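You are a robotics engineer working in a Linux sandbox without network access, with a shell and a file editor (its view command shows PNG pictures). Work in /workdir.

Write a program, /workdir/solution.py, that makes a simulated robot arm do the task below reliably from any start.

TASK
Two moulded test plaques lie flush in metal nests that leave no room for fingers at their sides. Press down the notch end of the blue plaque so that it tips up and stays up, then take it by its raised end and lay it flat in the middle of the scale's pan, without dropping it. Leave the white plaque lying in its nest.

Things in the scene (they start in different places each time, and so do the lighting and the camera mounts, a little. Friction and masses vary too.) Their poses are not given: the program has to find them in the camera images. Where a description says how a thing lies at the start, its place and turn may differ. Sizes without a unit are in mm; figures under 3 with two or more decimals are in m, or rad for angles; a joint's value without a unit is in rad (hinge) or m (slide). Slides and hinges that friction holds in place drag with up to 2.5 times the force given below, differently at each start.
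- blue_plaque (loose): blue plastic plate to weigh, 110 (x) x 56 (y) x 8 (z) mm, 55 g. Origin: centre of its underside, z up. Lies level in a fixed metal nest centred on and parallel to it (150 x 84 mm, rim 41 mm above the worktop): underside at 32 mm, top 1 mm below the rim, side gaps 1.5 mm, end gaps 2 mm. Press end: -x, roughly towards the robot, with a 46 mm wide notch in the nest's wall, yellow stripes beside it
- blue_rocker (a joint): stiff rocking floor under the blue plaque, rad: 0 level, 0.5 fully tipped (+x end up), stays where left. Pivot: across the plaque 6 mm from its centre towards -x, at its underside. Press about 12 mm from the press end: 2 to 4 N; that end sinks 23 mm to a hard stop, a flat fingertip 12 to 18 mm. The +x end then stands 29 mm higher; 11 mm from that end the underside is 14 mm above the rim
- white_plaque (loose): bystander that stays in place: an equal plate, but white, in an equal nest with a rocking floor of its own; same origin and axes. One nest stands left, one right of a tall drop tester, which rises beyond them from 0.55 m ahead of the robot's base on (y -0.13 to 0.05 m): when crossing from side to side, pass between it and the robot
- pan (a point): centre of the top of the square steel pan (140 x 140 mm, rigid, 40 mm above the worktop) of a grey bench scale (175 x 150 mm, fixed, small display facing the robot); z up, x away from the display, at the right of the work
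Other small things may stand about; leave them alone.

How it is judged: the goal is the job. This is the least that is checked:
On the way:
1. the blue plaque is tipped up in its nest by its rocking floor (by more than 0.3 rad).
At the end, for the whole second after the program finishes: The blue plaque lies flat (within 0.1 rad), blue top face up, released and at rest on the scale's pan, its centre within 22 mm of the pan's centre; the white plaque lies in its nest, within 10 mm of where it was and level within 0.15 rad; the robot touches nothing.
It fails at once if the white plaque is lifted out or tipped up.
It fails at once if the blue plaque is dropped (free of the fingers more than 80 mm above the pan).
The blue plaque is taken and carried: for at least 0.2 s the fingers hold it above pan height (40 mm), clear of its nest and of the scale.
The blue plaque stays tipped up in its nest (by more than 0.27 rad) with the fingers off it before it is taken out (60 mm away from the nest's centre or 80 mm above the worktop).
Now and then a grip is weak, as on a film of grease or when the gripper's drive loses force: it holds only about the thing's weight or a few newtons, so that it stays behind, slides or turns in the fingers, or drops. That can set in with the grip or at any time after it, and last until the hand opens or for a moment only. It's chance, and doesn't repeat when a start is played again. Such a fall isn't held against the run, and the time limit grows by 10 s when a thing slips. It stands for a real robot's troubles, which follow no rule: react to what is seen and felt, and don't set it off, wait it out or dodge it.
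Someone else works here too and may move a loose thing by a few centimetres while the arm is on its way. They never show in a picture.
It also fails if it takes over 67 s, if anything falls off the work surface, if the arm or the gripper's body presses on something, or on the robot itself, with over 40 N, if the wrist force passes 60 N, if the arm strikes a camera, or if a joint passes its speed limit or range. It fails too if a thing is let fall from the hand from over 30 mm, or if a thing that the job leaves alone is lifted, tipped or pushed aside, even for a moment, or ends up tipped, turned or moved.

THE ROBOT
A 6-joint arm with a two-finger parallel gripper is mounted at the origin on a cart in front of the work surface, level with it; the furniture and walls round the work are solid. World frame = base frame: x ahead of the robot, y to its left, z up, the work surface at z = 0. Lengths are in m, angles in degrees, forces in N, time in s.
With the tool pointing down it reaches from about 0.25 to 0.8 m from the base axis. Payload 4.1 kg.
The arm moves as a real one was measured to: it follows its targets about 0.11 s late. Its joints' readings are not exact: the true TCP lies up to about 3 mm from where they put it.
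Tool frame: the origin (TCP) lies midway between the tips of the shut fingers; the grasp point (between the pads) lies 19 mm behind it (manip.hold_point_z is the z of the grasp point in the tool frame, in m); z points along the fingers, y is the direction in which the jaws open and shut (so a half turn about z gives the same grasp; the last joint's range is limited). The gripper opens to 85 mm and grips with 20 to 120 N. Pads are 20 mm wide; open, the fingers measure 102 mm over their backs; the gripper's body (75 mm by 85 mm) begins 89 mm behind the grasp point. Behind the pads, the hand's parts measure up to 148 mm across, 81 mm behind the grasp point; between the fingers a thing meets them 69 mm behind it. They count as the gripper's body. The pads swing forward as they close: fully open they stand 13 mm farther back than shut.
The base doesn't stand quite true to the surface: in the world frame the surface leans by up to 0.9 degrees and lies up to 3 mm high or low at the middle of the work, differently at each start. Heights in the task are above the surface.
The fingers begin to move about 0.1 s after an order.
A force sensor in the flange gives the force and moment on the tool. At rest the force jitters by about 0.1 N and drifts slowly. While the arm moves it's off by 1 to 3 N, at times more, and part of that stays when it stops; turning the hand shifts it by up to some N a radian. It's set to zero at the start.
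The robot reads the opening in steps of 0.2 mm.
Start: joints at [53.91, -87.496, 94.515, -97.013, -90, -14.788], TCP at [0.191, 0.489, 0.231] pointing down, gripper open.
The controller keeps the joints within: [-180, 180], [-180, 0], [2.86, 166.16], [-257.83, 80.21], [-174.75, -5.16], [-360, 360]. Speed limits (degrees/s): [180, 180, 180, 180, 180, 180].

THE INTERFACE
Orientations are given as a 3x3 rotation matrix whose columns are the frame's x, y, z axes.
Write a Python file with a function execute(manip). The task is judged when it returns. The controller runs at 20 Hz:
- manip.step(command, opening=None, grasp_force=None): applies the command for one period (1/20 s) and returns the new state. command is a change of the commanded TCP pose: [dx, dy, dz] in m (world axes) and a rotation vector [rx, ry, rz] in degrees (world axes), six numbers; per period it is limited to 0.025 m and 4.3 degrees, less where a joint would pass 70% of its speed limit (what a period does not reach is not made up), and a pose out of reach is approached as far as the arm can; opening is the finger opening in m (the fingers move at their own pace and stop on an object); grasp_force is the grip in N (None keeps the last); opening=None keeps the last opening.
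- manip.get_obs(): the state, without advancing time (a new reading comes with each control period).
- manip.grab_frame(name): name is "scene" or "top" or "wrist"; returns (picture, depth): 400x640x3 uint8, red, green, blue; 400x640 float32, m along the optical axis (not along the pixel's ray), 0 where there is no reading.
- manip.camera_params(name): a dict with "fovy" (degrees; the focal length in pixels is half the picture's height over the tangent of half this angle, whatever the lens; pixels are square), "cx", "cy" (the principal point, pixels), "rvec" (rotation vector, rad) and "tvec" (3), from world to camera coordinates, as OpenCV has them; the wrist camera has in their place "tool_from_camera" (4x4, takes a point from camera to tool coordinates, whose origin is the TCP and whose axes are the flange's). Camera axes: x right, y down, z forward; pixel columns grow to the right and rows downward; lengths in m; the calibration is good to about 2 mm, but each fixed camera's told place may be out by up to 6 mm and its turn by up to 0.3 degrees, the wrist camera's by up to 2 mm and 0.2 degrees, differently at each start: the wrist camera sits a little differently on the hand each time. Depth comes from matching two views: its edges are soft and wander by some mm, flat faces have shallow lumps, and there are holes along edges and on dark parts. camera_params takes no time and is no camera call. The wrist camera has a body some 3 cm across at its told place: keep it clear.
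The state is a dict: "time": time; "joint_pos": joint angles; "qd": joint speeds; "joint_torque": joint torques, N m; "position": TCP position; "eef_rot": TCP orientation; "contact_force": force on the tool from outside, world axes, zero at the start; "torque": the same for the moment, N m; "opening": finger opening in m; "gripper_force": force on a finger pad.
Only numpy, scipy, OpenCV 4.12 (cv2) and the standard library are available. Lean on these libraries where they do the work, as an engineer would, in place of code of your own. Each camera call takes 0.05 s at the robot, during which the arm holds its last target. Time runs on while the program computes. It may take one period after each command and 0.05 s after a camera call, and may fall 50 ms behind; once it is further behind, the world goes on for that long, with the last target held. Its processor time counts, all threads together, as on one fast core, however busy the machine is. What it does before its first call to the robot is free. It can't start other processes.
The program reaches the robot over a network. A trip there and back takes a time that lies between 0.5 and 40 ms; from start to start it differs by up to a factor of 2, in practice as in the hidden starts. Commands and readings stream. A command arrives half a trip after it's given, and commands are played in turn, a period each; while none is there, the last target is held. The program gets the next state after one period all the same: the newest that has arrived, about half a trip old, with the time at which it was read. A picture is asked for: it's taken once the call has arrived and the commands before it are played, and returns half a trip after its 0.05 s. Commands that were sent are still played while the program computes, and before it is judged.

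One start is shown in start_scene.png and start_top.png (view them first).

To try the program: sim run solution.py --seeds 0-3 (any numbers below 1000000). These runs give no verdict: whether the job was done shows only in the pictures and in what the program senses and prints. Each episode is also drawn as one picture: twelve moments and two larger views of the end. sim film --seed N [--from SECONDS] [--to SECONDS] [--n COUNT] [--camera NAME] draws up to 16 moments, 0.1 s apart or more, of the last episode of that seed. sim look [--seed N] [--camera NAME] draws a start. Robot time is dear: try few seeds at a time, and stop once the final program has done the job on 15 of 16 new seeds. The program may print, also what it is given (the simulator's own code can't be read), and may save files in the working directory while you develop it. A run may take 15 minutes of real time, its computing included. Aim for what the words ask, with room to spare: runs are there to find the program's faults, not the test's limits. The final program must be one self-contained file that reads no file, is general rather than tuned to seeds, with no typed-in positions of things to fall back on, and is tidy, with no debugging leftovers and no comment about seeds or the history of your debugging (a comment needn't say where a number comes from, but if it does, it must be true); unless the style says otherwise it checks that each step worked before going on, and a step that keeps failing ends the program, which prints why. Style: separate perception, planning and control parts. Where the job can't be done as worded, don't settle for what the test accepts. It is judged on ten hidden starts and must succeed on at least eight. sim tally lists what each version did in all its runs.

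View /workdir/start_scene.png

View /workdir/start_top.png

```bash
cd /workdir; ls -la; sim --help; sim run --help; sim look --help; sim film --help; python3 -c "import numpy,scipy,cv2;print(numpy.__version__,scipy.__version__,cv2.__version__)"; nproc
```

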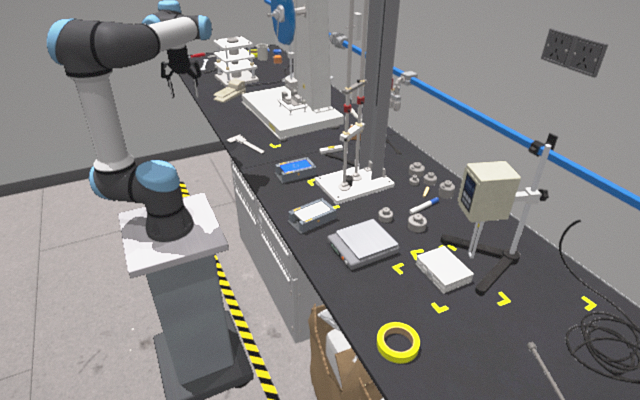

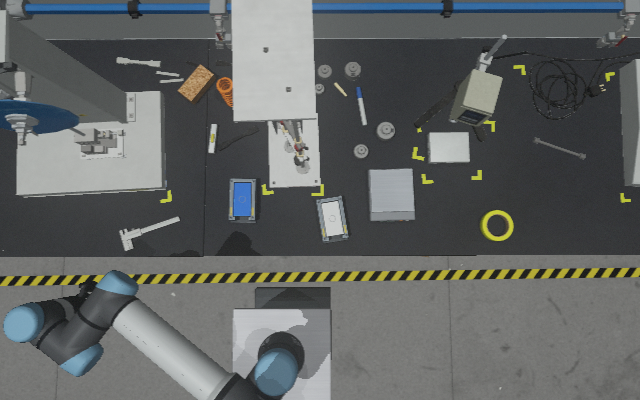

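```text
total 784
drwxr-xr-x  3 agent agent   4096 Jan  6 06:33 .
drwxr-xr-x 23 root  root    4096 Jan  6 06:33 ..
drwxr-xr-x  2 agent agent   4096 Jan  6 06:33 pics
-rw-r--r--  1 agent agent 422968 Jan  1  1970 start_scene.png
-rw-r--r--  1 agent agent 362649 Jan  1  1970 start_top.png
usage: sim [-h] {run,look,film,tally} ...

positional arguments:
  {run,look,film,tally}

options:
  -h, --help            show this help message and exit
usage: sim run [-h] [--seeds SEEDS] [--film] program

positional arguments:
  program

options:
  -h, --help     show this help message and exit
  --seeds SEEDS
  --film
usage: sim look [-h] [--seed SEED] [--camera CAMERA]

options:
  -h, --help       show this help message and exit
  --seed SEED
  --camera CAMERA
usage: sim film [-h] [--seed SEED] [--from START] [--to STOP] [--n N]
                [--camera CAMERA]

options:
  -h, --help       show this help message and exit
  --seed SEED
  --from START
  --to STOP
  --n N
  --camera CAMERA
2.3.5 1.16.1 4.12.0
4
```

```bash
cd /workdir; mkdir -p d; cat > probe.py <<'E'
import numpy as np, pickle, time, os
def execute(manip):
    o=manip.get_obs(); print(o, manip.hold_point_z, [a for a in dir(manip) if not a.startswith('_')])
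    D={'obs':o}
    for n in ('scene','top','wrist'):
        D[n]=(manip.grab_frame(n),manip.camera_params(n)); print(n,D[n][1])
    k=len([f for f in os.listdir('d') if f.startswith('s')])
    pickle.dump(D,open(f'd/s{k}.pkl','wb'))
E
sim run probe.py --seeds 0-3; ls d pics
```

```text
seed 0: ran (1.46 s)
  peaks (forces smoothed over 0.04 s; joint_speed as a share of its limit): {'wrist_N': 0.01, 'joint_speed': 0.0}
  printed:
    {'time': 0.0, 'joint_pos': array([ 53.90868221, -87.49684326,  94.51603462, -97.01321387,
           -90.00021046, -14.78987416]), 'qd': array([ 0.07326947, -0.0365524 , -0.12376506, -0.09820867, -0.09253821,
           -0.02604251]), 'joint_torque': array([-8.71216907e-03, -2.51090260e+01, -2.29141397e+01, -2.52245362e+00,
           -1.42446673e-02,  9.88977025e-03]), 'position': array([0.19072723, 0.48910936, 0.23115494]), 'eef_rot': array([[ 3.63274702e-01,  9.31682074e-01, -5.84879527e-05],
           [ 9.31682070e-01, -3.63274706e-01, -8.64680977e-05],
           [-1.01807970e-04, -2.30805045e-05, -9.99999995e-01]]), 'contact_force': array([0., 0., 0.]), 'torque': array([-4.89134793e-05, -6.88228280e-04,  4.16316444e-04]), 'gripper_force': 0.0, 'opening': 0.08549} -0.0188 ['Unreachable', 'camera_params', 'get_obs', 'grab_frame', 'hold_point_z', 'step']
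    scene {'fovy': 48.953532985014064, 'cx': 321.2120894824271, 'cy': 196.96682430797264, 'rvec': array([ 2.10254438, -0.51719683,  0.23502452]), 'tvec': array([-0.48325837,  0.12374579,  1.45666589])}
    top {'fovy': 46.40296096890432, 'cx': 318.2077175708105, 'cy': 197.494775024659, 'rvec': array([ 2.17114418, -2.16606518,  0.09747226]), 'tvec': array([-0.11400479,  0.50301429,  1.50406553])}
    wrist {'fovy': 67.21242491590212, 'cx': 321.0029330028029, 'cy': 200.70030027224263, 'tool_from_camera': array([[ 6.27743746e-04, -9.65159996e-01, -2.61659679e-01,
             7.83254193e-02],
           [ 9.99999780e-01,  5.49561528e-04,  3.71967151e-04,
             3.50600733e-03],
           [-2.15209722e-04, -2.61659855e-01,  9.65160129e-01,
            -1.89147397e-01],
           [ 0.00000000e+00,  0.00000000e+00,  0.00000000e+00,
             1.00000000e+00]])}
seed 1: ran (1.46 s)
  peaks (forces smoothed over 0.04 s; joint_speed as a share of its limit): {'wrist_N': 0.02, 'joint_speed': 0.0}
  printed:
    {'time': 0.0, 'joint_pos': array([ 53.91005731, -87.49615571,  94.51534707, -97.01390142,
           -90.00021046, -14.78781151]), 'qd': array([-0.03504237,  0.03399739, -0.12526933, -0.03465847,  0.15111753,
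            0.11404654]), 'joint_torque': array([-3.51418794e-01, -2.45476797e+01, -2.29631923e+01, -2.54340758e+00,
            5.63582954e-03,  2.30170994e-02]), 'position': array([0.19072067, 0.48912105, 0.23115592]), 'eef_rot': array([[ 3.63285883e-01,  9.31677715e-01, -5.14172233e-05],
           [ 9.31677712e-01, -3.63285886e-01, -7.67723819e-05],
           [-9.02062688e-05, -2.00139584e-05, -9.99999996e-01]]), 'contact_force': array([0., 0., 0.]), 'torque': array([0.00797696, 0.00531766, 0.00300581]), 'gripper_force': 0.0, 'opening': 0.08549} -0.0188 ['Unreachable', 'camera_params', 'get_obs', 'grab_frame', 'hold_point_z', 'step']
    scene {'fovy': 48.953532985014064, 'cx': 321.2120894824271, 'cy': 196.96682430797264, 'rvec': array([ 2.119839  , -0.50595025,  0.24981581]), 'tvec': array([-0.50766547,  0.1309313 ,  1.43428052])}
    top {'fovy': 46.40296096890432, 'cx': 318.2077175708105, 'cy': 197.494775024659, 'rvec': array([ 2.17138538, -2.21315441,  0.07489886]), 'tvec': array([-0.12062031,  0.47209696,  1.51171288])}
    wrist {'fovy': 67.21242491590212, 'cx': 321.0029330028029, 'cy': 200.70030027224263, 'tool_from_camera': array([[ 6.27743746e-04, -9.65159996e-01, -2.61659679e-01,
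             7.83252895e-02],
           [ 9.99999780e-01,  5.49561528e-04,  3.71967151e-04,
             3.50725525e-03],
           [-2.15209722e-04, -2.61659855e-01,  9.65160129e-01,
            -1.89147218e-01],
           [ 0.00000000e+00,  0.00000000e+00,  0.00000000e+00,
             1.00000000e+00]])}
seed 2: ran (1.46 s)
  peaks (forces smoothed over 0.04 s; joint_speed as a share of its limit): {'wrist_N': 0.04, 'joint_speed': 0.0}
  printed:
    {'time': 0.0, 'joint_pos': array([ 53.91074486, -87.49615571,  94.51603462, -97.01321387,
           -90.00089801, -14.78712396]), 'qd': array([-0.05444159, -0.06169701,  0.0724216 ,  0.03090444,  0.08000059,
           -0.10152867]), 'joint_torque': array([ 7.37479179e-02, -2.53009611e+01, -2.29002957e+01, -2.51714200e+00,
           -1.00396337e-02, -1.77972751e-02]), 'position': array([0.19071309, 0.4891147 , 0.23114885]), 'eef_rot': array([[ 3.63285881e-01,  9.31677715e-01, -5.58561733e-05],
           [ 9.31677710e-01, -3.63285885e-01, -1.03235945e-04],
           [-1.16474389e-04, -1.45357902e-05, -9.99999993e-01]]), 'contact_force': array([0., 0., 0.]), 'torque': array([-0.00012246,  0.00115888,  0.0008739 ]), 'gripper_force': 0.0, 'opening': 0.08549} -0.0188 ['Unreachable', 'camera_params', 'get_obs', 'grab_frame', 'hold_point_z', 'step']
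    scene {'fovy': 48.953532985014064, 'cx': 321.2120894824271, 'cy': 196.96682430797264, 'rvec': array([ 2.11465655, -0.48606645,  0.26298673]), 'tvec': array([-0.49315051,  0.10205877,  1.45807161])}
    top {'fovy': 46.40296096890432, 'cx': 318.2077175708105, 'cy': 197.494775024659, 'rvec': array([ 2.1320026 , -2.19715742,  0.08916898]), 'tvec': array([-0.11006147,  0.49107884,  1.52699947])}
    wrist {'fovy': 67.21242491590212, 'cx': 321.0029330028029, 'cy': 200.70030027224263, 'tool_from_camera': array([[ 6.27743746e-04, -9.65159996e-01, -2.61659679e-01,
             7.83260971e-02],
           [ 9.99999780e-01,  5.49561528e-04,  3.71967151e-04,
             3.50861125e-03],
           [-2.15209722e-04, -2.61659855e-01,  9.65160129e-01,
            -1.89146959e-01],
           [ 0.00000000e+00,  0.00000000e+00,  0.00000000e+00,
             1.00000000e+00]])}
seed 3: ran (1.46 s)
  peaks (forces smoothed over 0.04 s; joint_speed as a share of its limit): {'wrist_N': 0.02, 'joint_speed': 0.0}
  printed:
    {'time': 0.0, 'joint_pos': array([ 53.91005731, -87.49615571,  94.51465952, -97.01321387,
           -89.99883536, -14.78781151]), 'qd': array([-0.07695807,  0.08060403,  0.02311505,  0.06774905, -0.01816779,
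           -0.07463068]), 'joint_torque': array([ 4.25845735e-01, -2.54306377e+01, -2.28947237e+01, -2.48546456e+00,
            2.41909077e-02, -3.54047287e-03]), 'position': array([0.19071503, 0.48912587, 0.23116058]), 'eef_rot': array([[ 3.63285883e-01,  9.31677714e-01, -7.08114624e-05],
           [ 9.31677712e-01, -3.63285888e-01, -6.26350734e-05],
           [-8.40805069e-05, -4.32190233e-05, -9.99999996e-01]]), 'contact_force': array([0., 0., 0.]), 'torque': array([-0.00627982,  0.00098359,  0.00478726]), 'gripper_force': 0.0, 'opening': 0.08549} -0.0188 ['Unreachable', 'camera_params', 'get_obs', 'grab_frame', 'hold_point_z', 'step']
    scene {'fovy': 48.953532985014064, 'cx': 321.2120894824271, 'cy': 196.96682430797264, 'rvec': array([ 2.12114278, -0.44306095,  0.28508441]), 'tvec': array([-0.48670116,  0.10049764,  1.44736326])}
    top {'fovy': 46.40296096890432, 'cx': 318.2077175708105, 'cy': 197.494775024659, 'rvec': array([ 2.15478815, -2.18247309,  0.09744801]), 'tvec': array([-0.12025645,  0.48374658,  1.51815226])}
    wrist {'fovy': 67.21242491590212, 'cx': 321.0029330028029, 'cy': 200.70030027224263, 'tool_from_camera': array([[ 6.27743746e-04, -9.65159996e-01, -2.61659679e-01,
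             7.83253239e-02],
           [ 9.99999780e-01,  5.49561528e-04,  3.71967151e-04,
             3.50674620e-03],
           [-2.15209722e-04, -2.61659855e-01,  9.65160129e-01,
            -1.89147293e-01],
           [ 0.00000000e+00,  0.00000000e+00,  0.00000000e+00,
             1.00000000e+00]])}
4 run
d:
s0.pkl
s1.pkl
s2.pkl
s3.pkl

pics:
```

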